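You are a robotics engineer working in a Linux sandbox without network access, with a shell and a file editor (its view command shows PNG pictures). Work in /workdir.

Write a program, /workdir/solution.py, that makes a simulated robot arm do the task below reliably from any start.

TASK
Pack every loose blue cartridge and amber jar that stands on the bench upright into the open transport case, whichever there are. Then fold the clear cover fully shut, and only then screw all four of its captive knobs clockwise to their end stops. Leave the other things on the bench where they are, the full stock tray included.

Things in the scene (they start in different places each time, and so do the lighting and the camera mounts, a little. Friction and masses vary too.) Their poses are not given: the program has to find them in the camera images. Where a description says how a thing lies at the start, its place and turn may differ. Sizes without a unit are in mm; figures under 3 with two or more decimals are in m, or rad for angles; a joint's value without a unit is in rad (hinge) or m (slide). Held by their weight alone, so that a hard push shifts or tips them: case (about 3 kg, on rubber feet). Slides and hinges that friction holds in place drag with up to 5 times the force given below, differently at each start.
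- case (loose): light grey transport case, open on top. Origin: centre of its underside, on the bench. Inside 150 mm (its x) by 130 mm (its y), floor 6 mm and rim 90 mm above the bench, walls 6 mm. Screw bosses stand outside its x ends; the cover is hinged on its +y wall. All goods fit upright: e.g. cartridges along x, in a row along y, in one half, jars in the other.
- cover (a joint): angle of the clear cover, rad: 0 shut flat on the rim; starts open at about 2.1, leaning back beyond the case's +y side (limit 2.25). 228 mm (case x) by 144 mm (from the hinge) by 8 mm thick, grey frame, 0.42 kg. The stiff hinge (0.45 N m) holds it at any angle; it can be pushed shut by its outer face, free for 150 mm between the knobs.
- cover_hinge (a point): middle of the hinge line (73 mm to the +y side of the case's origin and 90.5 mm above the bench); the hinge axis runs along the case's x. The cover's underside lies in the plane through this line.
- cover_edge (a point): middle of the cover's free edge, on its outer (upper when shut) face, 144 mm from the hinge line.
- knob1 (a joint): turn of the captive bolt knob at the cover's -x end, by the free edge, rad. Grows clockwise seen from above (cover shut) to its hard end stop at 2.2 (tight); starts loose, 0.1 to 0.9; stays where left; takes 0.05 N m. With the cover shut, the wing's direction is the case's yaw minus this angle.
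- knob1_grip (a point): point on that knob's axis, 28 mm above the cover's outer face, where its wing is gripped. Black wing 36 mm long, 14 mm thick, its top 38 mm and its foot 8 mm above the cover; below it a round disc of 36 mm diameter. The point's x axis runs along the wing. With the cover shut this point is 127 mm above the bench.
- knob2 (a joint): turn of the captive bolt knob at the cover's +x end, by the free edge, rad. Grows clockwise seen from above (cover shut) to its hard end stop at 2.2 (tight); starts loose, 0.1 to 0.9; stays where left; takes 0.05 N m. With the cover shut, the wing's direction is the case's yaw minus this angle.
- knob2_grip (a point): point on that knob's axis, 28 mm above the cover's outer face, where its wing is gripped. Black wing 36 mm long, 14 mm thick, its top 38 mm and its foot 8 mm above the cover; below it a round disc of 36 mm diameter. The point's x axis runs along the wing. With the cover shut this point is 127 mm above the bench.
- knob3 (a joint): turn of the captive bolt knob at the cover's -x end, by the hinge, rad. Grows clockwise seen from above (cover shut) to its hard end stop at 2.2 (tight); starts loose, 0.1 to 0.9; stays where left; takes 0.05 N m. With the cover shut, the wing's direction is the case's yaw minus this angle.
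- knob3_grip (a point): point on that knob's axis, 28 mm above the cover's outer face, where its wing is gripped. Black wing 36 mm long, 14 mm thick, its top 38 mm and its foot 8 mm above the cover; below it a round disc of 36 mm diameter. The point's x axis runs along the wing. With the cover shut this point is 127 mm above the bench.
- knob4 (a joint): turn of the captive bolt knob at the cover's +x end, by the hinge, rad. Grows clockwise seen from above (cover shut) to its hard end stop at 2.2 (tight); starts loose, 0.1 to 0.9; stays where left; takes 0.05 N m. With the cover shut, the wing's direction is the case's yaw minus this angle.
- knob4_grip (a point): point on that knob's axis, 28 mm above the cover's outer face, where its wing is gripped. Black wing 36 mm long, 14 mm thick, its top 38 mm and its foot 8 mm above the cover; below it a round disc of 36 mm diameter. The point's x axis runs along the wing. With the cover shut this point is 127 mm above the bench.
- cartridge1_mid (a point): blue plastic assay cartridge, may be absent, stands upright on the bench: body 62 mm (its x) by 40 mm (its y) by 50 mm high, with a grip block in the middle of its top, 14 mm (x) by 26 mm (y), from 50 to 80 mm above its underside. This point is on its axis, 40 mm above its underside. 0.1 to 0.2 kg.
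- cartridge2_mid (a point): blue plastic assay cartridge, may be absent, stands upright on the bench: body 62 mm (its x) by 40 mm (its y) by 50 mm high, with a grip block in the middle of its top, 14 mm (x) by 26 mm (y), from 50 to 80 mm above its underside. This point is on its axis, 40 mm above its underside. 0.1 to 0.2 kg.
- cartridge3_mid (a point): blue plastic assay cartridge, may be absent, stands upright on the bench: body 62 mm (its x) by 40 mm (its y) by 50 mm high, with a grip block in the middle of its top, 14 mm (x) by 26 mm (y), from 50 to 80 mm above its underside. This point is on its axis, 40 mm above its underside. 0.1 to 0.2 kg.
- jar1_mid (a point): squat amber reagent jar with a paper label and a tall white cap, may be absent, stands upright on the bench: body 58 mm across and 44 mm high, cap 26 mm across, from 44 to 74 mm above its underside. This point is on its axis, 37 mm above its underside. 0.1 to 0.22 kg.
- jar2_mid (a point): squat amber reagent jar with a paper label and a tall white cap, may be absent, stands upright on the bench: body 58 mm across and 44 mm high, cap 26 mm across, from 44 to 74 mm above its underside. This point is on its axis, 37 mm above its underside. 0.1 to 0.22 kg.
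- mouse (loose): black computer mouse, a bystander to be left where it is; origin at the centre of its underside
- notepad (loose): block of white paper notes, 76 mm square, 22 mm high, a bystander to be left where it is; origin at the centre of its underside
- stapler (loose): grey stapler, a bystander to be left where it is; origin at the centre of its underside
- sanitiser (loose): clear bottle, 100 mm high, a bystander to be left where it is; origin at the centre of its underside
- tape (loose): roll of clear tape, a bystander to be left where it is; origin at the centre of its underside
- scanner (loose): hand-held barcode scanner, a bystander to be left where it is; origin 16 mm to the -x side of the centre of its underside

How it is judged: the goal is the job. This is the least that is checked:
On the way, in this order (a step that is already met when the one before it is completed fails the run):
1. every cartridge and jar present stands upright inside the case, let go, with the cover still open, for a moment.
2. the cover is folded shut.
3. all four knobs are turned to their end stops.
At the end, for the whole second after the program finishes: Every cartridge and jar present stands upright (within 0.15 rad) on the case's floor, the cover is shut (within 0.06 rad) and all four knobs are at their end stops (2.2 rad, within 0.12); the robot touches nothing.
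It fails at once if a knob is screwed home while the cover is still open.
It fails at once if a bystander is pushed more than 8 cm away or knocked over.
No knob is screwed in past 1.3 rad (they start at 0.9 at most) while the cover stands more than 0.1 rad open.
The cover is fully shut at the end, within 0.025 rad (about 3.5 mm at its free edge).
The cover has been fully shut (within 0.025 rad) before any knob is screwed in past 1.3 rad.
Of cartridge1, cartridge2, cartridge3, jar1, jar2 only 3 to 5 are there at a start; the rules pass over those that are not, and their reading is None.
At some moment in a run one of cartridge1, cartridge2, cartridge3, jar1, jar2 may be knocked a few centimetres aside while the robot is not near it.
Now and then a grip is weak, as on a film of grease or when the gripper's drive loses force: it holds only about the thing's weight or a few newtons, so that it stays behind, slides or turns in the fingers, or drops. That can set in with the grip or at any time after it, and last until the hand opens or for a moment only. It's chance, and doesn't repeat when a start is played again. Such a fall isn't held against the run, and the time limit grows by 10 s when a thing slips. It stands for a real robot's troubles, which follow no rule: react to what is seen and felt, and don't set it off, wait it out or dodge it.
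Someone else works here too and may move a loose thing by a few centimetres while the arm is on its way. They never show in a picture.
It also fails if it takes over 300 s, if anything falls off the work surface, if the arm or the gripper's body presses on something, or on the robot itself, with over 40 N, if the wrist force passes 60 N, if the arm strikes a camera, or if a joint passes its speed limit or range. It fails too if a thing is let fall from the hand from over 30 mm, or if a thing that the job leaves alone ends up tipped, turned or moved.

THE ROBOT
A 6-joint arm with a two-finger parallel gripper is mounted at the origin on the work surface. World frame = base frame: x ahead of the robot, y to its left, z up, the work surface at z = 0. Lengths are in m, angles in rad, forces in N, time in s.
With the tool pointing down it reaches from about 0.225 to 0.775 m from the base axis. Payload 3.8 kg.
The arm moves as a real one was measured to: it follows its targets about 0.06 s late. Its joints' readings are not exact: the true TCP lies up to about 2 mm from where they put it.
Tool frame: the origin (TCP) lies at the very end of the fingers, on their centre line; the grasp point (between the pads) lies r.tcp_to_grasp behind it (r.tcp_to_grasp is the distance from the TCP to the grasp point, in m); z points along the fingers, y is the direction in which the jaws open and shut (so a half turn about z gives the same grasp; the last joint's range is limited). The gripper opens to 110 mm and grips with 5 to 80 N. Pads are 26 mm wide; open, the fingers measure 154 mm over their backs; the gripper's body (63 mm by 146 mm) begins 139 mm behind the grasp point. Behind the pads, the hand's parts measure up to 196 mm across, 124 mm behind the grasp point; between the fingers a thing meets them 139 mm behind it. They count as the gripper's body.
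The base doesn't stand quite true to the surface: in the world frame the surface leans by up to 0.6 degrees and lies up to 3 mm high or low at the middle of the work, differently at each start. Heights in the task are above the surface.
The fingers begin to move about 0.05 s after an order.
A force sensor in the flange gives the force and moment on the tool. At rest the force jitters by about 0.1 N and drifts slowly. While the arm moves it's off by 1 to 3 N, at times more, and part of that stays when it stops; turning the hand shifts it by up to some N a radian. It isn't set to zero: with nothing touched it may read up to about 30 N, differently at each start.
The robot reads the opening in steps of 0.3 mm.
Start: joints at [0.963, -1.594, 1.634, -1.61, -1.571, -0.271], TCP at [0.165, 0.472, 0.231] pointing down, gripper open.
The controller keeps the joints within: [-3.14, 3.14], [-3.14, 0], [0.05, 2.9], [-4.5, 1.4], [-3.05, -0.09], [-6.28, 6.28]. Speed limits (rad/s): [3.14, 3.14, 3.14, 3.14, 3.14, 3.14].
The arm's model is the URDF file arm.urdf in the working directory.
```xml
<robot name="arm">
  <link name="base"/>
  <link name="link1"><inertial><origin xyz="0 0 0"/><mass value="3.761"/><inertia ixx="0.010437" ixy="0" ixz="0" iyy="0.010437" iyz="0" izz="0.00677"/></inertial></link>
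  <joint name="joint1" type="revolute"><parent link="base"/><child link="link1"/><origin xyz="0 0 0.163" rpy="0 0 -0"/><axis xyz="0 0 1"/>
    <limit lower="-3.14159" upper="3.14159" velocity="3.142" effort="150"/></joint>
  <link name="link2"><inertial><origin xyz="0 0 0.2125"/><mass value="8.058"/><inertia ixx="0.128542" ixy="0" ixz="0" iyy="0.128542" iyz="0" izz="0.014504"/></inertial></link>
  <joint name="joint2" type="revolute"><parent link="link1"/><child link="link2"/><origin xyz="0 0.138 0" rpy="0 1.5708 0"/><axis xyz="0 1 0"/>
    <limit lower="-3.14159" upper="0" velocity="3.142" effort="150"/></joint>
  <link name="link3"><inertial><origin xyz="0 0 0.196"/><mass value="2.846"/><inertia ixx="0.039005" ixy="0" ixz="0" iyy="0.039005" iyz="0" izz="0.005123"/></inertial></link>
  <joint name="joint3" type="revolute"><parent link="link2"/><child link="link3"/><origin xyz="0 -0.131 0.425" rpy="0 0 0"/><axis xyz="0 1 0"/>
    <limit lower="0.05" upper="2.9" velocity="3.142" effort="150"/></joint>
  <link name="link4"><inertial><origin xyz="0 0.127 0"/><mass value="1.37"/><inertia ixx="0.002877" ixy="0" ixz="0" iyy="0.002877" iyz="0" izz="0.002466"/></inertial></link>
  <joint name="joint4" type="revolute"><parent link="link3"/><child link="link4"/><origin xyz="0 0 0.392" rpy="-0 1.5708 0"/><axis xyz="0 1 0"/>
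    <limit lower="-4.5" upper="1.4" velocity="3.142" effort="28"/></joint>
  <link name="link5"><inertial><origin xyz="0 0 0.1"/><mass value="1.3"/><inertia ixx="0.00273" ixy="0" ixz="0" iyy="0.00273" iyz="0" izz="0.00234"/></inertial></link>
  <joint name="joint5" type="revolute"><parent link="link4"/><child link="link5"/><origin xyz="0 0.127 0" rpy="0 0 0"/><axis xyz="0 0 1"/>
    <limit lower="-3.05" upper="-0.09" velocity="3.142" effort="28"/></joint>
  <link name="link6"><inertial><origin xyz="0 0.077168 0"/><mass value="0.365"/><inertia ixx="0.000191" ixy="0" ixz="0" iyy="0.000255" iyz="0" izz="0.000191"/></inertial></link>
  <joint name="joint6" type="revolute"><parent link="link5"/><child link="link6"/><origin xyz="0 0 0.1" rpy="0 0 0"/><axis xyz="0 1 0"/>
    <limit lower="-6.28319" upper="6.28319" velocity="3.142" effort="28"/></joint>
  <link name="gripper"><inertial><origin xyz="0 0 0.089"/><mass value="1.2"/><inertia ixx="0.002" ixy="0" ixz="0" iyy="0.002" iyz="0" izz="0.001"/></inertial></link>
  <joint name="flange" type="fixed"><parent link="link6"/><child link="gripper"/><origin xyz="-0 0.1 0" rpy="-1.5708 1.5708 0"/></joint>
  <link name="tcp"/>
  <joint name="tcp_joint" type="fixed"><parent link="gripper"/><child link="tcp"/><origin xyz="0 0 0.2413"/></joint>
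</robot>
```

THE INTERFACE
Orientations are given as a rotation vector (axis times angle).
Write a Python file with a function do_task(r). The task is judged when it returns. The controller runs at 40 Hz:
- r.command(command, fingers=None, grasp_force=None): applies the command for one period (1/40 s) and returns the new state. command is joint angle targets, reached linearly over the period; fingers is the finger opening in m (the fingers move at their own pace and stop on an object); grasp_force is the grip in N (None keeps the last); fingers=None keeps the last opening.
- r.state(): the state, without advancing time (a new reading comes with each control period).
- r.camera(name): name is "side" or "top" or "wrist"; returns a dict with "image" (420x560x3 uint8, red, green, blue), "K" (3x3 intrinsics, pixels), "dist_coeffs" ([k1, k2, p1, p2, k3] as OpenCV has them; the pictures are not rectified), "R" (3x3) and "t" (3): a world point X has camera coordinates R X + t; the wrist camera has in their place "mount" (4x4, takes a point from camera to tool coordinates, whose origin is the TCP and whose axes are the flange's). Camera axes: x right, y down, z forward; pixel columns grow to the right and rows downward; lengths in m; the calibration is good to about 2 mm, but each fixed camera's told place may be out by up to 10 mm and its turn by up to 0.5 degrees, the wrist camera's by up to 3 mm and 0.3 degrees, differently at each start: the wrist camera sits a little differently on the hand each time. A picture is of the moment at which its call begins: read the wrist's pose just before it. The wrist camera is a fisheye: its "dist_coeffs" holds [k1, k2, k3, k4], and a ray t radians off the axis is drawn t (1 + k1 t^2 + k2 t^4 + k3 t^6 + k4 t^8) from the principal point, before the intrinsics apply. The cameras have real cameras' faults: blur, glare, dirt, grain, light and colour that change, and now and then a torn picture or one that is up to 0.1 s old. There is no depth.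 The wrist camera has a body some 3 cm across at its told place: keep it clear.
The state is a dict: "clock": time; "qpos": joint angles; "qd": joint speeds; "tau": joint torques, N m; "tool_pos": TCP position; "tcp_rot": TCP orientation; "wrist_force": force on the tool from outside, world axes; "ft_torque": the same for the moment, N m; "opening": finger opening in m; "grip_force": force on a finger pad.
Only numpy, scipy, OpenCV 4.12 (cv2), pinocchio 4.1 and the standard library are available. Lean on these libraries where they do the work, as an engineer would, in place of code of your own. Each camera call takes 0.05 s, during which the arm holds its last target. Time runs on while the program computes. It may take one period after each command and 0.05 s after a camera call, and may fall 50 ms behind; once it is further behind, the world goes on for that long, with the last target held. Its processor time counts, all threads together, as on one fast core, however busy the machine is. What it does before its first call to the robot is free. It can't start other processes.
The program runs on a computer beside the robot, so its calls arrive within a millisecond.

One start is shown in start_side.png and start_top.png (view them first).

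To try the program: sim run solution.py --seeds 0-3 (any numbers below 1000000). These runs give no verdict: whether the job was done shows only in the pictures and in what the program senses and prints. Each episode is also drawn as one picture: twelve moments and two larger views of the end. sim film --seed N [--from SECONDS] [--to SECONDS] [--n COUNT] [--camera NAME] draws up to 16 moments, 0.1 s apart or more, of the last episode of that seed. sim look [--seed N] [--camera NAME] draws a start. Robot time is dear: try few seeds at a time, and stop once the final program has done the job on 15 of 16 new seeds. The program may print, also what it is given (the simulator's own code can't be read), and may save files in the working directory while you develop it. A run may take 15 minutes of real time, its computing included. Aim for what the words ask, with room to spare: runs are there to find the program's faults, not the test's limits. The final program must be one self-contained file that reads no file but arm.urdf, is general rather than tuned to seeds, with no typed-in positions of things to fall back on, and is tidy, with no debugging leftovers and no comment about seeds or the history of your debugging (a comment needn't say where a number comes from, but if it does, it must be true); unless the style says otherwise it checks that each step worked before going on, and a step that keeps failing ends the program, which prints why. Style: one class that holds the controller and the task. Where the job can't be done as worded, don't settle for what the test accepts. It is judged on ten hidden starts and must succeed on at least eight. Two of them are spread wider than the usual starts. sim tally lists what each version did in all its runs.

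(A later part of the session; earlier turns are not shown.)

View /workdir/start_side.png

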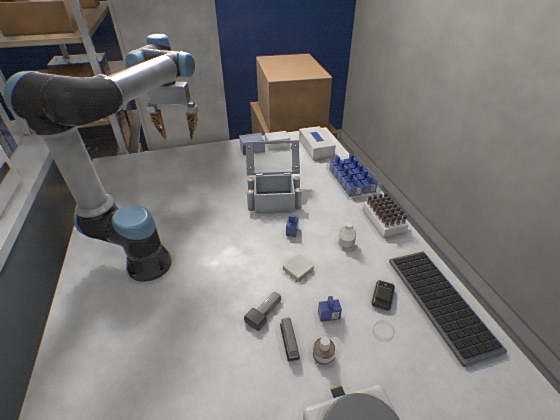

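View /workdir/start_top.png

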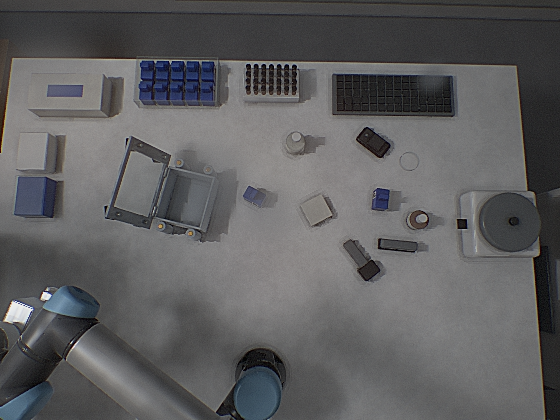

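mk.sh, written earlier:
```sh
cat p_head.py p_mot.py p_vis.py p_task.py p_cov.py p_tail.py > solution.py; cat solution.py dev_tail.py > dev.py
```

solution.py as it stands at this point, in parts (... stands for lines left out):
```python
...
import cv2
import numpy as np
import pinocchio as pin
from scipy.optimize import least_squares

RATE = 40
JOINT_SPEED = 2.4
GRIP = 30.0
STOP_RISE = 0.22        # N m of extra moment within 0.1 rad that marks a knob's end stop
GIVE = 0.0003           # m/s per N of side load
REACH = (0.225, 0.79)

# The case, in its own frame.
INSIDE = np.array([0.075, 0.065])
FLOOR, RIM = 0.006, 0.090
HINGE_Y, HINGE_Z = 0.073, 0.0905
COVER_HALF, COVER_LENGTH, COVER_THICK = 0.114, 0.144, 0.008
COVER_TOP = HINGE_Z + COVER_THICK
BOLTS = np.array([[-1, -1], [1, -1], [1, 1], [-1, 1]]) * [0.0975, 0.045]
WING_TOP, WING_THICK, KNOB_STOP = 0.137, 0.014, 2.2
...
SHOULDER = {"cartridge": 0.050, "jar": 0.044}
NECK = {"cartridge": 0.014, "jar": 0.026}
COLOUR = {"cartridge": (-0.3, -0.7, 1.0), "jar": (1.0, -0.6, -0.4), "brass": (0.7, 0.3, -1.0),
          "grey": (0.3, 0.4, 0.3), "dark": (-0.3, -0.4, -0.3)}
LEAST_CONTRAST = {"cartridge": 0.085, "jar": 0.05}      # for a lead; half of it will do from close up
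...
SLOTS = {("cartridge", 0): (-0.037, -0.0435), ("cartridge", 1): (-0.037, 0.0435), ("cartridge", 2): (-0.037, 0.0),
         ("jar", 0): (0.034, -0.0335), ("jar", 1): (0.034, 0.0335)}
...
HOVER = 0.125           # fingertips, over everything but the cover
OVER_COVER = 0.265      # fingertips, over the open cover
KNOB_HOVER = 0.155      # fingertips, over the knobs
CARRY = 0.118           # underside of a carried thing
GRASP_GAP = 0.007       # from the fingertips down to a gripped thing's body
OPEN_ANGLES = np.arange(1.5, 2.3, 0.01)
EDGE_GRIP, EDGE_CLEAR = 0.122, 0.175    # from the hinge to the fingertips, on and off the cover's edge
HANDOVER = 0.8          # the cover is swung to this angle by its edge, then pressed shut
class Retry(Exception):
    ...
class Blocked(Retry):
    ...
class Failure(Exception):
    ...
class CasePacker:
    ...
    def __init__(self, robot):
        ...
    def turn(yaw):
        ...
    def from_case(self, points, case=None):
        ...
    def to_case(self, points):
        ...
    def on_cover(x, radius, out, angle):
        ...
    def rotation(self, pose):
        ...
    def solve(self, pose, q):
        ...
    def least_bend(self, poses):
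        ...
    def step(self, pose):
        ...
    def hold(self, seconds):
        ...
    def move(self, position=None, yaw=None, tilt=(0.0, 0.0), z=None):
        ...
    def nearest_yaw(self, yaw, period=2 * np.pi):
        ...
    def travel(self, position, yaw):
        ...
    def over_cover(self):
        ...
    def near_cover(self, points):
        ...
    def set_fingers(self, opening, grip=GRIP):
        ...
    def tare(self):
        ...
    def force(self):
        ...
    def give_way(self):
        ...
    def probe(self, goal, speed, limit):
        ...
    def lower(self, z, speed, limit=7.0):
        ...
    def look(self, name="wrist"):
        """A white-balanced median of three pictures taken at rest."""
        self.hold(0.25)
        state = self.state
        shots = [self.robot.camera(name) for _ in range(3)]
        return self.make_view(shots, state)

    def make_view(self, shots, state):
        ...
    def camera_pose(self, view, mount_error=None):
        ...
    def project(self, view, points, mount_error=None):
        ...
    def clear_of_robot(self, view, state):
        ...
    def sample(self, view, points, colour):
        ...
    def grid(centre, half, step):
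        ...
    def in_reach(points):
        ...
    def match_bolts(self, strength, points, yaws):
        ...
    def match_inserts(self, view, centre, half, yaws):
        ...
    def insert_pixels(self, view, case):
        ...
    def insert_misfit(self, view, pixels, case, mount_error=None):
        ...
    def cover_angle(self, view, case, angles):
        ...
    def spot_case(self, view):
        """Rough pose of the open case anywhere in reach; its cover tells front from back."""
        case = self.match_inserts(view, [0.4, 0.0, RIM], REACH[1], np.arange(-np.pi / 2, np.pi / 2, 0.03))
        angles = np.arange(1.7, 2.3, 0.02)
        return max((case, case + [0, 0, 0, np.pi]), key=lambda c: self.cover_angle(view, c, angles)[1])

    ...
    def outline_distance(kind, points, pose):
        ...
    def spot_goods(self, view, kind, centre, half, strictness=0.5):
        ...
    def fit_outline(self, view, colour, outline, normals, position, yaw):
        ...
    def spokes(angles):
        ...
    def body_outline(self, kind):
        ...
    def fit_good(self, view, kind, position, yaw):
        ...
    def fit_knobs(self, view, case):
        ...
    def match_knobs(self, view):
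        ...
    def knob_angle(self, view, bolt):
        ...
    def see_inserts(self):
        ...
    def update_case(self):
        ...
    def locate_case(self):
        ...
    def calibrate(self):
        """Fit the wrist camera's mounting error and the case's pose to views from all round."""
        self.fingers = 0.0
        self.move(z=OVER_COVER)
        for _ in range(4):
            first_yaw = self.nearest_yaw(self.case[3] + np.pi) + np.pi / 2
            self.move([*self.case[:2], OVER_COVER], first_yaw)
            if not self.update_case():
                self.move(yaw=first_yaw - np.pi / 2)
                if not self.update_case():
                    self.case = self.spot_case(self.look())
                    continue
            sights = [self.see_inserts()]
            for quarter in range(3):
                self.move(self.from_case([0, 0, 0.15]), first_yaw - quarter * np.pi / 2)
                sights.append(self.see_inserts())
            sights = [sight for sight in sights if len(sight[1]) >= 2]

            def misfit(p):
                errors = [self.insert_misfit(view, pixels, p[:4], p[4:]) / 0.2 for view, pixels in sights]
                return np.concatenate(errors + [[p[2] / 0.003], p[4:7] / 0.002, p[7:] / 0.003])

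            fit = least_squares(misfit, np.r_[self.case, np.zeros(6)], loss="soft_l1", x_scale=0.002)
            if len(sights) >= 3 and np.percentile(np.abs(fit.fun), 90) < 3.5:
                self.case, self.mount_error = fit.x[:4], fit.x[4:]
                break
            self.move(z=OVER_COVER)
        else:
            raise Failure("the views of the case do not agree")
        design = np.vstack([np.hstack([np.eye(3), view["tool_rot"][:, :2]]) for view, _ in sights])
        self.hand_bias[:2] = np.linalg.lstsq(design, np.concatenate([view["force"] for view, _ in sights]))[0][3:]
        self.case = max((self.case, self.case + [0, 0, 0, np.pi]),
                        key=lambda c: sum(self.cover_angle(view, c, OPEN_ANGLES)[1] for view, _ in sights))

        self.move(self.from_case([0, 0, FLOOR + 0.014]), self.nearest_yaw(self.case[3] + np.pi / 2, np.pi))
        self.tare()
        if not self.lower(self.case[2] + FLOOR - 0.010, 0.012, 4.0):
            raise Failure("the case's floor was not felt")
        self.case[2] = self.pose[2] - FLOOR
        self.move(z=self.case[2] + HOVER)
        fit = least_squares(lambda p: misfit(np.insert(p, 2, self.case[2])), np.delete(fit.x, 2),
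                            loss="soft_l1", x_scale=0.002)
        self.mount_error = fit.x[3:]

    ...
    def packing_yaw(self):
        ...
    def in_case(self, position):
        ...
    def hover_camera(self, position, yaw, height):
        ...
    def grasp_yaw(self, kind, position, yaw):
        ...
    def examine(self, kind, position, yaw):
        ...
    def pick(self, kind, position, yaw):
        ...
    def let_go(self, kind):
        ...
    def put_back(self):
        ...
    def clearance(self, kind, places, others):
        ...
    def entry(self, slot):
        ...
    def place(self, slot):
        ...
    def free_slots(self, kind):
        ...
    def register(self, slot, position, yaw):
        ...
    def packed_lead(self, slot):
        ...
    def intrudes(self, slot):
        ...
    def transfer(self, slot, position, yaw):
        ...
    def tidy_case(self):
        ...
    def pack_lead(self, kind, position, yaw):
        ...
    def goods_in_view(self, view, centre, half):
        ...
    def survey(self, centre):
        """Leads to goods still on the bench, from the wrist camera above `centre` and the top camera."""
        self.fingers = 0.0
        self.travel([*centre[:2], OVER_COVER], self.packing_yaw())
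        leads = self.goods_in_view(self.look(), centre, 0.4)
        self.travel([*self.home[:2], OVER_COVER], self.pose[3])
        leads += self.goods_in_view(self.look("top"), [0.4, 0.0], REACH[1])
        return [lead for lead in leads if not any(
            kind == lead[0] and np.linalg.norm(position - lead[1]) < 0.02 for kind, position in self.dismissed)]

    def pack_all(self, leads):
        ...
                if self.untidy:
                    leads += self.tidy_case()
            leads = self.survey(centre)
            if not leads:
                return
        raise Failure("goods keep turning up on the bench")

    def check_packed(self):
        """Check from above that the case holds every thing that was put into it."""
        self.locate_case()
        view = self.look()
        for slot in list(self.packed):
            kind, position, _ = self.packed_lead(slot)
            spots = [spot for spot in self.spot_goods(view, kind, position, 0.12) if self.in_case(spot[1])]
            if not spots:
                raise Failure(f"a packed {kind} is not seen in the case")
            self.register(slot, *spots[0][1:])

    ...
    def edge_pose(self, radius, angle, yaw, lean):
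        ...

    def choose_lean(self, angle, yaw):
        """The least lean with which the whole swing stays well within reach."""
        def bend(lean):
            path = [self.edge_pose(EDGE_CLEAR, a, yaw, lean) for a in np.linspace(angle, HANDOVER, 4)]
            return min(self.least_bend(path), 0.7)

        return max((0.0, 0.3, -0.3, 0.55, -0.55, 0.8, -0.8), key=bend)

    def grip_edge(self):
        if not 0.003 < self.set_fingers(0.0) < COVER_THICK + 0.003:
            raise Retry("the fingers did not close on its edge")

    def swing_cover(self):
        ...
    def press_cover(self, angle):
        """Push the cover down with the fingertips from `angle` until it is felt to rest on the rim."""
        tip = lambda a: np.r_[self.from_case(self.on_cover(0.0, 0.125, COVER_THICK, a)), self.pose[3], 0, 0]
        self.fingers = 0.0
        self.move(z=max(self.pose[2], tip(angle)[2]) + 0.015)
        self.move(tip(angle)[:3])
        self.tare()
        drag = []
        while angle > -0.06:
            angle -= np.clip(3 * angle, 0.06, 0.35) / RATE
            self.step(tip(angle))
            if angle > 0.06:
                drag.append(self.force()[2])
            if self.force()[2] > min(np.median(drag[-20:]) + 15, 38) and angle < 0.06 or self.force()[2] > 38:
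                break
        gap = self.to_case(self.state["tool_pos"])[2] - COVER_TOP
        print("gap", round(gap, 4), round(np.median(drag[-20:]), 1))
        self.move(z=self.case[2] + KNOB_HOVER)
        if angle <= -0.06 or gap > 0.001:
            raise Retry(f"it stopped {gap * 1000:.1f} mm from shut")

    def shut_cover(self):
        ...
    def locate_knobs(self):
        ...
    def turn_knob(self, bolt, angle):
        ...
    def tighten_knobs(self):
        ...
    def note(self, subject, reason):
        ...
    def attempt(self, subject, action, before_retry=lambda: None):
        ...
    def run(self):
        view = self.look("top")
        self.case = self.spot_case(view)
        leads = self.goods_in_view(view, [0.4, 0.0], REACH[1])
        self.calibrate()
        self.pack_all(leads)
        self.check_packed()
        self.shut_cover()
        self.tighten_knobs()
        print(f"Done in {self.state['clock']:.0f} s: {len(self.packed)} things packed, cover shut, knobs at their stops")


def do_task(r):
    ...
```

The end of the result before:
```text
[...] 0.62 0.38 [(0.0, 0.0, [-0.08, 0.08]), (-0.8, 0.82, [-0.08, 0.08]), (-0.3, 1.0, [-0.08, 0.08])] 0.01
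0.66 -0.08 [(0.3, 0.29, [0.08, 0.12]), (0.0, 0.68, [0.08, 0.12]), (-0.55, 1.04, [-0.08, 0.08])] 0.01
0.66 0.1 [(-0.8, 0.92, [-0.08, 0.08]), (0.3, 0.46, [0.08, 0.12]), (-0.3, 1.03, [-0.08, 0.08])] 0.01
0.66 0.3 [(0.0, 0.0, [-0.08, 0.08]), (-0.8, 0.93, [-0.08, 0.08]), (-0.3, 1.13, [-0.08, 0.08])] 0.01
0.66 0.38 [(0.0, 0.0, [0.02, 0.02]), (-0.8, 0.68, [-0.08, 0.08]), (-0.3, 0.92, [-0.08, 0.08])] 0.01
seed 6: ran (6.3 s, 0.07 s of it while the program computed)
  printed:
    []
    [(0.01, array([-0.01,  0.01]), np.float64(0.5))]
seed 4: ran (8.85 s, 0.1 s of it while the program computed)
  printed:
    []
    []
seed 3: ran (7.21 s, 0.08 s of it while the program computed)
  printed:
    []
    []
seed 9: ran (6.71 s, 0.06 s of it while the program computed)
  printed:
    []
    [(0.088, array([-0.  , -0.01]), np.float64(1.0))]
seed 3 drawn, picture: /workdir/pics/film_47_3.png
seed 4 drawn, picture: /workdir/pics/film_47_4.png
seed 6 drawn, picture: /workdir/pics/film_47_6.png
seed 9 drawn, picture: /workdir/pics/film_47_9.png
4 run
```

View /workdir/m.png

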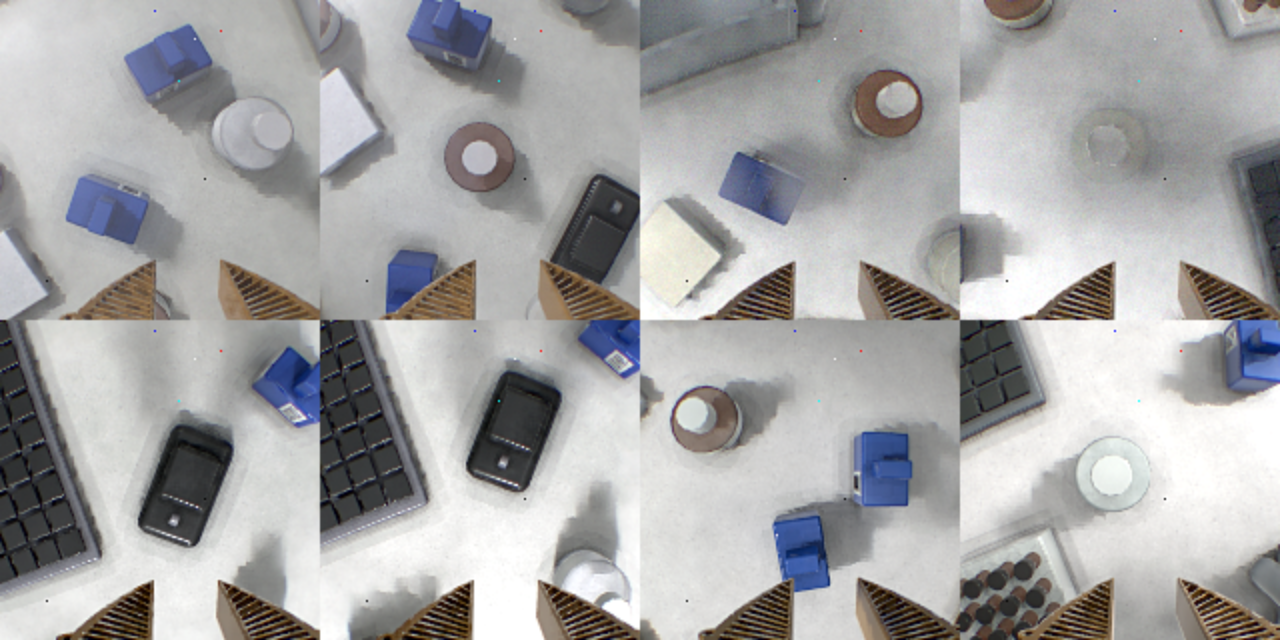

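```bash
cd /workdir; python3 - <<'E'
import re
def sub(f,*pairs):
    s=open(f).read()
    for a,b in pairs:
        assert a in s,(f,a)
        s=s.replace(a,b)
    open(f,'w').write(s)
s=open('p_cov.py').read()
s=re.sub(r' *print\("(gap|knobs|stop|angles|lean)".*\n','',s);open('p_cov.py','w').write(s)
sub('p_cov.py',("0.8, -0.8), key","0.8, -0.8, 1.0, -1.0), key"),
('''        self.calibrate()
        self.pack_all(leads)
        self.check_packed()''','''        plain = {kind: len(self.spot_goods(view, kind, AHEAD, REACH[1], 2.0)) for kind in SHOULDER}
        self.calibrate()
        self.pack_all(leads)
        self.check_packed(plain)'''),("[0.4, 0.0]","AHEAD"),
('''            if self.force()[2] > min(np.median(drag[-20:]) + 15, 38) and angle < 0.06 or self.force()[2] > 38:
''','''            if self.force()[2] > (38 if angle > 0.06 else min(np.median(drag[-20:]) + 15, 38)):
'''))
sub('p_task.py',("[0.4, 0.0]","AHEAD"),
('''    def check_packed(self):
        """Check from above that the case holds every thing that was put into it."""
''','''    def check_packed(self, plain):
        """Check that the case holds as many things as were plain to see at the start, and that they show in it."""
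        for kind, count in plain.items():
            if sum(slot[0] == kind for slot in self.packed) < count:
                raise Failure(f"one {kind} was not found standing upright and is not packed")
        if len(self.packed) < 3:
            raise Failure("fewer than three things were found")
'''))
sub('p_vis.py',("[0.4, 0.0, RIM]","AHEAD + [0, 0, RIM]"),
('''        shots = [self.robot.camera(name) for _ in range(3)]
        return self.make_view(shots, state)
''','''        return self.make_view([self.robot.camera(name) for _ in range(3)], state)
'''))
sub('p_head.py',("REACH = (0.225, 0.79)\n","REACH = (0.225, 0.79)\nAHEAD = np.array([REACH[1] / 2, 0.0, 0.0])      # middle of the half disc that is searched\n"))
sub('p_task.py',("            sights = [self.see_inserts()]\n","            sights = [self.see_inserts()]\n"))
E
sh mk.sh; cat solution.py
```

```text
"""Pack cartridges and jars into the transport case, shut its cover and tighten its knobs."""
import cv2
import numpy as np
import pinocchio as pin
from scipy.optimize import least_squares

RATE = 40
JOINT_SPEED = 2.4
GRIP = 30.0
STOP_RISE = 0.22        # N m of extra moment within 0.1 rad that marks a knob's end stop
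GIVE = 0.0003           # m/s per N of side load
REACH = (0.225, 0.79)
AHEAD = np.array([REACH[1] / 2, 0.0, 0.0])      # middle of the half disc that is searched

# The case, in its own frame.
INSIDE = np.array([0.075, 0.065])
FLOOR, RIM = 0.006, 0.090
HINGE_Y, HINGE_Z = 0.073, 0.0905
COVER_HALF, COVER_LENGTH, COVER_THICK = 0.114, 0.144, 0.008
COVER_TOP = HINGE_Z + COVER_THICK
BOLTS = np.array([[-1, -1], [1, -1], [1, 1], [-1, 1]]) * [0.0975, 0.045]
WING_TOP, WING_THICK, KNOB_STOP = 0.137, 0.014, 2.2

# The goods: height of the body, width between the jaws, weights that pick out the colour.
SHOULDER = {"cartridge": 0.050, "jar": 0.044}
NECK = {"cartridge": 0.014, "jar": 0.026}
COLOUR = {"cartridge": (-0.3, -0.7, 1.0), "jar": (1.0, -0.6, -0.4), "brass": (0.7, 0.3, -1.0),
          "grey": (0.3, 0.4, 0.3), "dark": (-0.3, -0.4, -0.3)}
LEAST_CONTRAST = {"cartridge": 0.085, "jar": 0.05}      # for a lead; half of it will do from close up
# Places in the case, in the order of filling. The outer cartridges go first and close to the walls,
# which leaves the widest gap for the middle one.
SLOTS = {("cartridge", 0): (-0.037, -0.0435), ("cartridge", 1): (-0.037, 0.0435), ("cartridge", 2): (-0.037, 0.0),
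         ("jar", 0): (0.034, -0.0335), ("jar", 1): (0.034, 0.0335)}

# Heights above the bench.
HOVER = 0.125           # fingertips, over everything but the cover
OVER_COVER = 0.265      # fingertips, over the open cover
KNOB_HOVER = 0.155      # fingertips, over the knobs
CARRY = 0.118           # underside of a carried thing
GRASP_GAP = 0.007       # from the fingertips down to a gripped thing's body
OPEN_ANGLES = np.arange(1.5, 2.3, 0.01)
EDGE_GRIP, EDGE_CLEAR = 0.122, 0.175    # from the hinge to the fingertips, on and off the cover's edge
HANDOVER = 0.8          # the cover is swung to this angle by its edge, then pressed shut


class Retry(Exception):
    """A mishap after which the step is tried again."""


class Blocked(Retry):
    """Something is in the way of a slot."""


class Failure(Exception):
    """A step that could not be completed."""


class CasePacker:
    """Arm controller, vision and the packing task."""

    def __init__(self, robot):
        self.robot = robot
        self.model = pin.buildModelFromUrdf("arm.urdf")
        self.data = self.model.createData()
        self.tcp = self.model.getFrameId("tcp")
        self.mount_error = np.zeros(6)
        self.case = None            # x, y, height of the bench under it, yaw
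        self.state = robot.state()
        self.q = np.array(self.state["qpos"])
        rot = pin.exp3(np.array(self.state["tcp_rot"]))
        self.pose = np.r_[self.state["tool_pos"], np.arctan2(rot[1, 0], rot[0, 0]), 0.0, 0.0]
        self.home = self.pose
        self.fingers, self.grip = self.state["opening"], GRIP
        self.bias = np.zeros(3)
        self.hand_bias = np.zeros(3)    # the part of the force offset that turns with the hand
        self.lens = robot.camera("wrist")["mount"][:2, 3]
        self.held = self.taken_from = None
        self.doubted = np.zeros(3)  # a measured place that the last look before gripping did not confirm
        self.untidy = False         # a packed thing may have been shifted
        self.packed = {}            # slot: x, y and yaw, in the case's frame, of the thing that belongs in it
        self.mishaps = 0
        self.dismissed = []         # leads that a close look did not bear out

    # ---------------------------------------------------------------- geometry

    @staticmethod
    def turn(yaw):
        return pin.rpy.rotate("z", float(yaw))

    def from_case(self, points, case=None):
        case = self.case if case is None else case
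        return np.asarray(points, float) @ self.turn(case[3]).T + case[:3]

    def to_case(self, points):
        return (np.asarray(points, float) - self.case[:3]) @ self.turn(self.case[3])

    @staticmethod
    def on_cover(x, radius, out, angle):
        """Case coordinates of a cover point, `radius` from the hinge and `out` above its underside."""
        c, s = np.cos(angle), np.sin(angle)
        return np.stack(np.broadcast_arrays(x, HINGE_Y - radius * c + out * s,
                                            HINGE_Z + radius * s + out * c), -1)

    # ---------------------------------------------------------------- motion

    def rotation(self, pose):
        """A pose is x, y, z, yaw and the hand's tilts from straight down about its own x, then its own y."""
        return self.turn(pose[3]) @ pin.rpy.rotate("x", np.pi + pose[4]) @ pin.rpy.rotate("y", pose[5])

    def solve(self, pose, q):
        rot = self.rotation(pose)
        for _ in range(20):
            pin.framesForwardKinematics(self.model, self.data, q)
            frame = self.data.oMf[self.tcp]
            error = np.r_[pose[:3] - frame.translation, pin.log3(rot @ frame.rotation.T)]
            if np.abs(error).max() < 1e-6:
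                return q
            jacobian = pin.computeFrameJacobian(self.model, self.data, q, self.tcp, pin.LOCAL_WORLD_ALIGNED)
            q = q + np.linalg.solve(jacobian, error)
        raise Failure(f"the arm cannot reach {pose[:3].round(3)}")

    def least_bend(self, poses):
        """The elbow's least bend on a path through `poses`; 0 if part of it is out of reach."""
        q, least = self.q, np.pi
        try:
            for start, goal in zip([self.pose] + poses, poses):
                for pose in np.linspace(start, goal, 8):
                    q = self.solve(pose, q)
                    least = min(least, q[2])
        except Failure:
            return 0.0
        return least

    def step(self, pose):
        """Command a nearby pose within the joint speed limit, watching the load in the hand."""
        start, goal = self.q, self.solve(pose, self.q)
        if (goal < self.model.lowerPositionLimit).any() or (goal > self.model.upperPositionLimit).any():
            raise Failure(f"a joint would leave its range at {pose[:3].round(3)}")
        periods = int(np.abs(goal - start).max() * RATE / JOINT_SPEED) + 1
        for i in range(1, periods + 1):
            self.state = self.robot.command(start + (goal - start) * i / periods, self.fingers, self.grip)
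        self.q, self.pose = goal, np.array(pose)
        if self.held and self.state["opening"] < NECK[self.held] - 0.008:
            self.held = None
            raise Retry("it slipped from the fingers")

    def hold(self, seconds):
        for _ in range(round(seconds * RATE)):
            self.step(self.pose)

    def move(self, position=None, yaw=None, tilt=(0.0, 0.0), z=None):
        """Smooth straight move; what is not given stays, except that the hand points down."""
        start = self.pose
        goal = np.r_[start[:3] if position is None else position, start[3] if yaw is None else yaw, tilt]
        goal[2] = goal[2] if z is None else z
        distance, angle = np.linalg.norm((goal - start)[:3]), np.linalg.norm((goal - start)[3:])
        seconds = max(distance / 0.28, np.sqrt(distance / 0.35), angle / 1.1, np.sqrt(angle / 1.5))
        count = int(seconds * RATE) + 1
        for u in np.arange(1, count + 1) / count:
            self.step(start + (goal - start) * u ** 3 * (10 - 15 * u + 6 * u * u))

    def nearest_yaw(self, yaw, period=2 * np.pi):
        """The equivalent yaw that needs the least turn and keeps the last joint well within range."""
        options = yaw + period * (np.round((self.pose[3] - yaw) / period) + np.arange(-2, 3))
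        options = options[np.abs(self.q[5] + self.pose[3] - options) < 4.2]
        return options[np.abs(options - self.pose[3]).argmin()]

    def travel(self, position, yaw):
        """Go to a pose above the bench, passing over the cover if it stands in the way."""
        if self.near_cover(np.linspace(self.pose[:3], position, 30)).any():
            self.move(z=max(self.pose[2], self.over_cover()))
            self.move(position, yaw, z=self.pose[2])
        self.move(position, yaw)

    def over_cover(self):
        """Fingertip height at which the hand and its load clear the open cover."""
        return OVER_COVER + (SHOULDER[self.held] + GRASP_GAP if self.held else 0)

    def near_cover(self, points):
        x, y, z = np.moveaxis(self.to_case(points), -1, 0)
        return (np.abs(x) < 0.18) & (y > 0.055) & (y < 0.26) & (z < self.over_cover() - 0.01)

    def set_fingers(self, opening, grip=GRIP):
        """Move the fingers and wait until they stop; returns the opening they reach."""
        self.fingers, self.grip = opening, grip
        self.hold(0.1)
        for _ in range(25):
            before = self.state["opening"]
            self.hold(0.1)
            if abs(self.state["opening"] - before) < 0.0002:
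                break
        return self.state["opening"]

    def tare(self):
        """Zero the force reading at rest."""
        self.hold(0.15)
        readings = []
        for _ in range(3):
            self.step(self.pose)
            readings.append(self.state["wrist_force"])
        self.bias = np.mean(readings, axis=0) - self.rotation(self.pose) @ self.hand_bias

    def force(self):
        return self.state["wrist_force"] - self.bias - self.rotation(self.pose) @ self.hand_bias

    def give_way(self):
        """One period's shift of the hand that lets a side load fade."""
        return np.clip(self.force() * GIVE, -0.006, 0.006) / RATE

    def probe(self, goal, speed, limit):
        """Go straight to a place unless something resists by `limit` newtons; True if it did."""
        start = self.pose
        way = np.asarray(goal) - start[:3]
        length = np.linalg.norm(way)
        done, pace = 0.0, 0.0
        while done < length:
            pace = min(speed, pace + 0.4 / RATE, np.sqrt(0.8 * (length - done)) + 0.005)
            done = min(length, done + pace / RATE)
            self.step(start + np.r_[way * done / length, 0, 0, 0])
            if -self.force() @ way / length > limit:
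                reached = (self.state["tool_pos"] - start[:3]) @ way / length
                self.step(start + np.r_[way * reached / length, 0, 0, 0])
                return True
        return False

    def lower(self, z, speed, limit=7.0):
        return self.probe([*self.pose[:2], z], speed, limit)

    # ---------------------------------------------------------------- cameras

    def look(self, name="wrist"):
        """A white-balanced median of three pictures taken at rest."""
        self.hold(0.25)
        state = self.state
        return self.make_view([self.robot.camera(name) for _ in range(3)], state)

    def make_view(self, shots, state):
        a, b, c = (shot["image"] for shot in shots)
        image = np.maximum(np.minimum(a, b), np.minimum(np.maximum(a, b), c)).astype(np.float32)
        image /= np.maximum(np.median(image[60:280:4, 140:420:4].reshape(-1, 3), axis=0), 1)
        view = dict(shots[0], image=image, tool_pos=np.array(state["tool_pos"]),
                    tool_rot=pin.exp3(np.array(state["tcp_rot"])), force=np.array(state["wrist_force"]))
        view["clear"] = self.clear_of_robot(view, state)
        return view

    def camera_pose(self, view, mount_error=None):
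        """The camera's place and its rotation to the world."""
        if "mount" not in view:
            return -view["R"].T @ view["t"], view["R"].T
        error = self.mount_error if mount_error is None else mount_error
        mount, rot = view["mount"], view["tool_rot"]
        return (view["tool_pos"] + rot @ (mount[:3, 3] + error[:3]),
                rot @ pin.exp3(error[3:]) @ mount[:3, :3])

    def project(self, view, points, mount_error=None):
        origin, rot = self.camera_pose(view, mount_error)
        x, y, z = np.moveaxis((points - origin) @ rot, -1, 0)
        k = view["dist_coeffs"]
        if "mount" in view:
            radius = np.hypot(x, y) + 1e-12
            t = np.arctan2(radius, z)
            gain = t * np.polyval([k[3], k[2], k[1], k[0], 1], t * t) / radius
            u, v = x * gain, y * gain
        else:
            x, y = x / z, y / z
            r2 = x * x + y * y
            gain = np.polyval([k[4], k[1], k[0], 1], r2)
            u = x * gain + 2 * k[2] * x * y + k[3] * (r2 + 2 * x * x)
            v = y * gain + 2 * k[3] * x * y + k[2] * (r2 + 2 * y * y)
        return np.stack([u, v], -1) * np.diag(view["K"])[:2] + view["K"][:2, 2]

    def clear_of_robot(self, view, state):
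        """Mask of the pixels that the robot does not hide."""
        clear = np.ones(view["image"].shape[:2], np.float32)
        if "mount" in view:
            gap = state["opening"] / 2
            parts = [[(x * half, side * (gap + y), z) for x in (-1, 1)
                      for z, half, back in ((0.003, 0.010, 0.005), (-0.07, 0.017, 0.031), (-0.13, 0.02, 0.048))
                      for y in (-0.003, back)] for side in (-1, 1)]
            hulls = [np.array(part) @ view["tool_rot"].T + view["tool_pos"] for part in parts]
            palm = view["tool_pos"] + view["tool_rot"] @ [-0.02, 0.05, -0.125]
            clear[int(self.project(view, palm)[1]):] = 0
        else:
            pin.framesForwardKinematics(self.model, self.data, np.array(state["qpos"]))
            chain = [joint.translation for joint in self.data.oMi] + [view["tool_pos"]]
            box = 0.075 * (2 * np.indices((2, 2, 2)).reshape(3, -1).T - 1)
            hulls = [np.vstack([a + box, b + box]) for a, b in zip(chain, chain[1:])]
        for hull in hulls:
            pixels = np.clip(self.project(view, hull), -2000, 2000).round().astype(np.int32)
            cv2.fillConvexPoly(clear, cv2.convexHull(pixels), 0)
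        return clear

    def sample(self, view, points, colour):
        """The strength of a colour at a 2-D array of world points, and which of them are seen."""
        pixels = self.project(view, points).astype(np.float32)
        values = cv2.remap(view["image"], pixels, None, cv2.INTER_LINEAR) @ np.float32(COLOUR[colour])
        return values, cv2.remap(view["clear"], pixels, None, cv2.INTER_LINEAR) > 0.99

    @staticmethod
    def grid(centre, half, step):
        """Level square of world points; the first index runs along x."""
        ticks = np.arange(-round(half / step), round(half / step) + 1) * step
        x, y = np.meshgrid(ticks, ticks, indexing="ij")
        return np.stack([x, y, np.zeros_like(x)], -1) + centre

    @staticmethod
    def in_reach(points):
        radius = np.hypot(points[..., 0], points[..., 1])
        return (radius > REACH[0]) & (radius < REACH[1]) & (points[..., 0] > 0)

    # ---------------------------------------------------------------- finding the case

    def match_bolts(self, strength, points, yaws):
< truncated lines 314-674 >
...el(above(entry, CARRY), self.packing_yaw())
        if not self.update_case():
            self.locate_case()
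        self.travel(above(entry, CARRY), self.packing_yaw())
        self.tare()
        if self.probe(above(entry, FLOOR + 0.028), 0.05, 7.0) or self.probe(above(entry, FLOOR + 0.009), 0.03, 7.0):
            # A thing that has slid down in the fingers meets the floor early, but not this early.
            if self.to_case(self.pose[:3])[2] - hang > FLOOR + 0.03:
                raise Blocked("its slot is blocked")
            self.move(z=self.pose[2] + 0.005)
        self.tare()
        self.probe([*above(SLOTS[slot], 0)[:2], self.pose[2]], 0.02, 3.5)
        self.tare()
        if not self.lower(above(SLOTS[slot], FLOOR - 0.012)[2], 0.015, 4.5):
            raise Retry("the case's floor was not felt under it")
        self.let_go(slot[0])
        self.packed[slot] = (*self.to_case(self.pose[:3])[:2], 0.0)
        self.move(z=self.case[2] + HOVER)

    # ---------------------------------------------------------------- packing

    def free_slots(self, kind):
        slots = [slot for slot in SLOTS if slot[0] == kind and slot not in self.packed]
        if not slots:
            raise Failure(f"there is no room for another {kind}")
        return slots

    def register(self, slot, position, yaw):
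        self.packed[slot] = (*self.to_case(position)[:2], yaw - self.case[3])

    def packed_lead(self, slot):
        """Strike a thing off the packed ones, giving the lead to it."""
        x, y, yaw = self.packed.pop(slot)
        return slot[0], self.from_case([x, y, FLOOR]), yaw + self.case[3]

    def intrudes(self, slot):
        return any(self.clearance(other[0], SLOTS[other], [slot])[0] < 0.0015 for other in SLOTS if other != slot)

    def transfer(self, slot, position, yaw):
        """Move an upright thing to a slot. After a mishap the hand ends up empty, and leads to it are returned."""
        kind = slot[0]
        try:
            self.pick(kind, position, yaw)
            self.place(slot)
            return []
        except Retry as reason:
            self.note(kind, reason)
            self.untidy |= isinstance(reason, Blocked)
        try:
            if self.held:
                self.put_back()
        except Retry as reason:
            self.note(kind, reason)
        self.let_go(kind)
        self.move(z=max(self.pose[2], self.case[2] + HOVER))
        below = np.r_[self.pose[:2], self.case[2]]
        spots = self.spot_goods(self.look(), kind, below, 0.25, 1.0)
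        return [(kind, below, yaw)] + [(kind, *spot[1:]) for spot in spots[:3]]

    def tidy_case(self):
        """Measure the packed things anew and move any that stands in another's slot back to its own."""
        self.untidy = False
        self.fingers = 0.0
        self.locate_case()
        for slot in list(self.packed):
            found = self.examine(*self.packed_lead(slot))
            if found is not None and self.in_case(found[0]):
                self.register(slot, *found)
        leads = []
        for slot in list(self.packed):
            if not leads and self.intrudes(slot):
                leads += self.transfer(slot, *self.packed_lead(slot)[1:])
        return leads

    def pack_lead(self, kind, position, yaw):
        """Pack the thing at a lead; returns any new leads."""
        found = self.examine(kind, position, yaw)
        if found is None:
            self.dismissed.append((kind, position))
            return []
        slots = self.free_slots(kind)
        if not self.in_case(found[0]):
            return self.transfer(slots[0], *found)
        slot = min(slots, key=lambda other: np.linalg.norm(self.to_case(found[0])[:2] - SLOTS[other]))
        self.register(slot, *found)
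        return self.transfer(slot, *self.packed_lead(slot)[1:]) if self.intrudes(slot) else []

    def goods_in_view(self, view, centre, half):
        """Leads (kind, position, yaw) to the goods that seem to stand outside the case."""
        return [(kind, position, yaw) for kind in SHOULDER
                for _, position, yaw in self.spot_goods(view, kind, [*centre[:2], self.case[2]], half, 1.0)[:6]
                if (np.abs(self.to_case(position)[:2]) > INSIDE + [0.03, 0.015]).any()]

    def survey(self, centre):
        """Leads to goods still on the bench, from the wrist camera above `centre` and the top camera."""
        self.fingers = 0.0
        self.travel([*centre[:2], OVER_COVER], self.packing_yaw())
        leads = self.goods_in_view(self.look(), centre, 0.4)
        self.travel([*self.home[:2], OVER_COVER], self.pose[3])
        leads += self.goods_in_view(self.look("top"), AHEAD, REACH[1])
        return [lead for lead in leads if not any(
            kind == lead[0] and np.linalg.norm(position - lead[1]) < 0.02 for kind, position in self.dismissed)]

    def pack_all(self, leads):
        """Follow the leads, nearest first, until a survey finds the bench clear."""
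        centre = np.median([lead[1] for lead in leads] or [self.case[:3]], axis=0)
        for _ in range(4):
            while leads:
                lead = min(leads, key=lambda other: np.linalg.norm(other[1] - self.case[:3]))
                leads = [other for other in leads
                         if other[0] != lead[0] or np.linalg.norm(other[1] - lead[1]) > 0.03]
                leads += self.pack_lead(*lead)
                if self.untidy:
                    leads += self.tidy_case()
            leads = self.survey(centre)
            if not leads:
                return
        raise Failure("goods keep turning up on the bench")

    def check_packed(self, plain):
        """Check that the case holds as many things as were plain to see at the start, and that they show in it."""
        for kind, count in plain.items():
            if sum(slot[0] == kind for slot in self.packed) < count:
                raise Failure(f"one {kind} was not found standing upright and is not packed")
        if len(self.packed) < 3:
            raise Failure("fewer than three things were found")
        self.locate_case()
        view = self.look()
        for slot in list(self.packed):
            kind, position, _ = self.packed_lead(slot)
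            spots = [spot for spot in self.spot_goods(view, kind, position, 0.12) if self.in_case(spot[1])]
            if not spots:
                raise Failure(f"a packed {kind} is not seen in the case")
            self.register(slot, *spots[0][1:])

    # ---------------------------------------------------------------- the cover

    def edge_pose(self, radius, angle, yaw, lean):
        """The hand in the cover's plane, fingertips `radius` from the hinge, leaning by `lean` within that plane."""
        position = self.from_case(self.on_cover(0.0, radius, COVER_THICK / 2, angle))
        return np.r_[position, yaw, (np.pi / 2 - angle) * np.sign(np.cos(yaw - self.case[3])), lean]

    def choose_lean(self, angle, yaw):
        """The least lean with which the whole swing stays well within reach."""
        def bend(lean):
            path = [self.edge_pose(EDGE_CLEAR, a, yaw, lean) for a in np.linspace(angle, HANDOVER, 4)]
            return min(self.least_bend(path), 0.7)

        return max((0.0, 0.3, -0.3, 0.55, -0.55, 0.8, -0.8, 1.0, -1.0), key=bend)

    def grip_edge(self):
        if not 0.003 < self.set_fingers(0.0) < COVER_THICK + 0.003:
            raise Retry("the fingers did not close on its edge")

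    def swing_cover(self):
        """Pinch the cover's free edge and lead it round the hinge, which cannot tip the case as a shove can."""
        self.fingers = 0.0
        self.hover_camera(self.from_case([0, 0.1, 0]), self.case[3] + np.pi, OVER_COVER)
        self.update_case()
        angle, _ = self.cover_angle(self.look(), self.case, OPEN_ANGLES)
        yaw = self.nearest_yaw(self.case[3], np.pi)
        lean = self.choose_lean(angle, yaw)
        self.fingers = 0.06
        pose = self.edge_pose(EDGE_CLEAR, angle, yaw, lean)
        self.move(yaw=yaw)
        self.move(pose[:3], yaw, pose[4:])
        self.tare()
        try:
            if self.probe(self.edge_pose(EDGE_GRIP, angle, yaw, lean)[:3], 0.04, 7.0):
                raise Retry("the fingers met it on the way in")
            self.grip_edge()
            shift, pace = np.zeros(3), 0.0
            while angle > HANDOVER:
                pace = min(0.4, pace + 0.8 / RATE, np.sqrt(1.6 * (angle - HANDOVER)) + 0.02)
                angle -= pace / RATE
                normal = self.rotation(self.pose)[:, 1]
                shift += self.give_way() - normal * (normal @ self.give_way())
                self.step(self.edge_pose(EDGE_GRIP, angle, yaw, lean) + np.r_[shift, 0, 0, 0])
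                if np.linalg.norm(self.force()) > 38 or self.state["opening"] < 0.003:
                    raise Retry("it does not follow the hand")
                if self.state["opening"] > COVER_THICK + 0.006:
                    self.note("cover", "the grip on it gave way")
                    self.set_fingers(self.state["opening"] + 0.015)
                    self.grip_edge()
                    pace = 0.0
        finally:
            self.set_fingers(max(self.state["opening"], 0.025))
            self.move(self.edge_pose(EDGE_CLEAR, angle, yaw, lean)[:3], tilt=self.pose[4:])

    def press_cover(self, angle):
        """Push the cover down with the fingertips from `angle` until it is felt to rest on the rim."""
        tip = lambda a: np.r_[self.from_case(self.on_cover(0.0, 0.125, COVER_THICK, a)), self.pose[3], 0, 0]
        self.fingers = 0.0
        self.move(z=max(self.pose[2], tip(angle)[2]) + 0.015)
        self.move(tip(angle)[:3])
        self.tare()
        drag = []
        while angle > -0.06:
            angle -= np.clip(3 * angle, 0.06, 0.35) / RATE
            self.step(tip(angle))
            if angle > 0.06:
                drag.append(self.force()[2])
            if self.force()[2] > (38 if angle > 0.06 else min(np.median(drag[-20:]) + 15, 38)):
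                break
        gap = self.to_case(self.state["tool_pos"])[2] - COVER_TOP
        self.move(z=self.case[2] + KNOB_HOVER)
        if angle <= -0.06 or gap > 0.001:
            raise Retry(f"it stopped {gap * 1000:.1f} mm from shut")

    def shut_cover(self):
        self.attempt("cover", self.swing_cover, before_retry=self.locate_case)
        self.attempt("cover", lambda: self.press_cover(HANDOVER + 0.25))

    # ---------------------------------------------------------------- the knobs

    def locate_knobs(self):
        """Measure the shut case from above and return its knobs' angles."""
        for height in (0.17, 0.22, 0.19, 0.26):
            yaw = self.nearest_yaw(self.case[3] + np.pi / 2, np.pi)
            self.move(self.from_case([0, 0, height]) - self.rotation([0, 0, 0, yaw, 0, 0]) @ [*self.lens, 0], yaw)
            view = self.look()
            case, share = self.fit_knobs(view, self.case)
            if share < 0.6:
                case, share = self.fit_knobs(view, self.match_knobs(view))
            if share >= 0.6:
                self.case = case
                return [self.knob_angle(view, bolt) for bolt in BOLTS]
        raise Failure("the knobs of the shut cover cannot be seen")

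    def turn_knob(self, bolt, angle):
        """Grip a knob's wing, which stands at about `angle`, and turn it until its end stop is felt."""
        self.fingers = WING_THICK + 0.026
        zero = self.nearest_yaw(self.case[3] - (angle + KNOB_STOP) / 2, np.pi) + (angle + KNOB_STOP) / 2
        self.move(self.from_case([*bolt, KNOB_HOVER]), zero - angle)
        self.tare()
        try:
            if self.lower(self.case[2] + WING_TOP - 0.023, 0.04):
                raise Retry("the fingers met something on the way down")
            if abs(self.set_fingers(0.0) - WING_THICK) > 0.004:
                raise Retry("the fingers did not close on its wing")
            # The moment reading drifts as the hand turns, so the stop is told by a sharp rise.
            pace, moments = 0.0, []
            while True:
                pace = min(pace + 4.0 / RATE, np.clip(3 * (KNOB_STOP - angle), 0.3, 1.2))
                angle += pace / RATE
                self.step(np.r_[self.pose[:3] + self.give_way(), zero - angle, 0, 0])
                moments = [(a, m) for a, m in moments if a > angle - 0.1] + [(angle, self.state["ft_torque"][2])]
                if abs(self.state["opening"] - WING_THICK) > 0.005 or np.linalg.norm(self.force()) > 35:
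                    raise Retry("its wing does not follow the fingers")
                if angle > KNOB_STOP and moments[-1][1] - min(m for _, m in moments) > STOP_RISE:
                    break
                if angle > KNOB_STOP + 0.3:
                    raise Retry("no end stop was felt")
        finally:
            self.set_fingers(WING_THICK + 0.026)
            self.move(z=self.case[2] + KNOB_HOVER)

    def tighten_knobs(self):
        """Turn the knobs until each has been felt at its stop and none is seen away from it."""
        felt = set()
        for _ in range(6):
            angles = self.locate_knobs()
            felt -= {number for number, angle in enumerate(angles) if angle is not None and angle < KNOB_STOP - 0.2}
            if len(felt) == len(BOLTS):
                return
            try:
                for number in sorted(set(range(len(BOLTS))) - felt):
                    angle = 0.5 if angles[number] is None else min(angles[number], KNOB_STOP - 0.2)
                    self.turn_knob(BOLTS[number], angle)
                    felt.add(number)
            except Retry as reason:
                self.note("knob", reason)
        raise Failure("the knobs do not all reach their end stops")

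    # ---------------------------------------------------------------- the job

    def note(self, subject, reason):
        print(f"{self.state['clock']:.1f} s, {subject}: {reason}")
        self.mishaps += 1
        if self.mishaps > 10:
            raise Failure("too many steps have gone wrong")

    def attempt(self, subject, action, before_retry=lambda: None):
        for _ in range(3):
            try:
                return action()
            except Retry as reason:
                self.note(subject, reason)
                before_retry()
        raise Failure(f"the {subject} could not be handled in three tries")

    def run(self):
        view = self.look("top")
        self.case = self.spot_case(view)
        leads = self.goods_in_view(view, AHEAD, REACH[1])
        plain = {kind: len(self.spot_goods(view, kind, AHEAD, REACH[1], 2.0)) for kind in SHOULDER}
        self.calibrate()
        self.pack_all(leads)
        self.check_packed(plain)
        self.shut_cover()
        self.tighten_knobs()
        print(f"Done in {self.state['clock']:.0f} s: {len(self.packed)} things packed, cover shut, knobs at their stops")


def do_task(r):
    try:
        CasePacker(r).run()
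    except Failure as reason:
        print(f"Stopped: {reason}")
```

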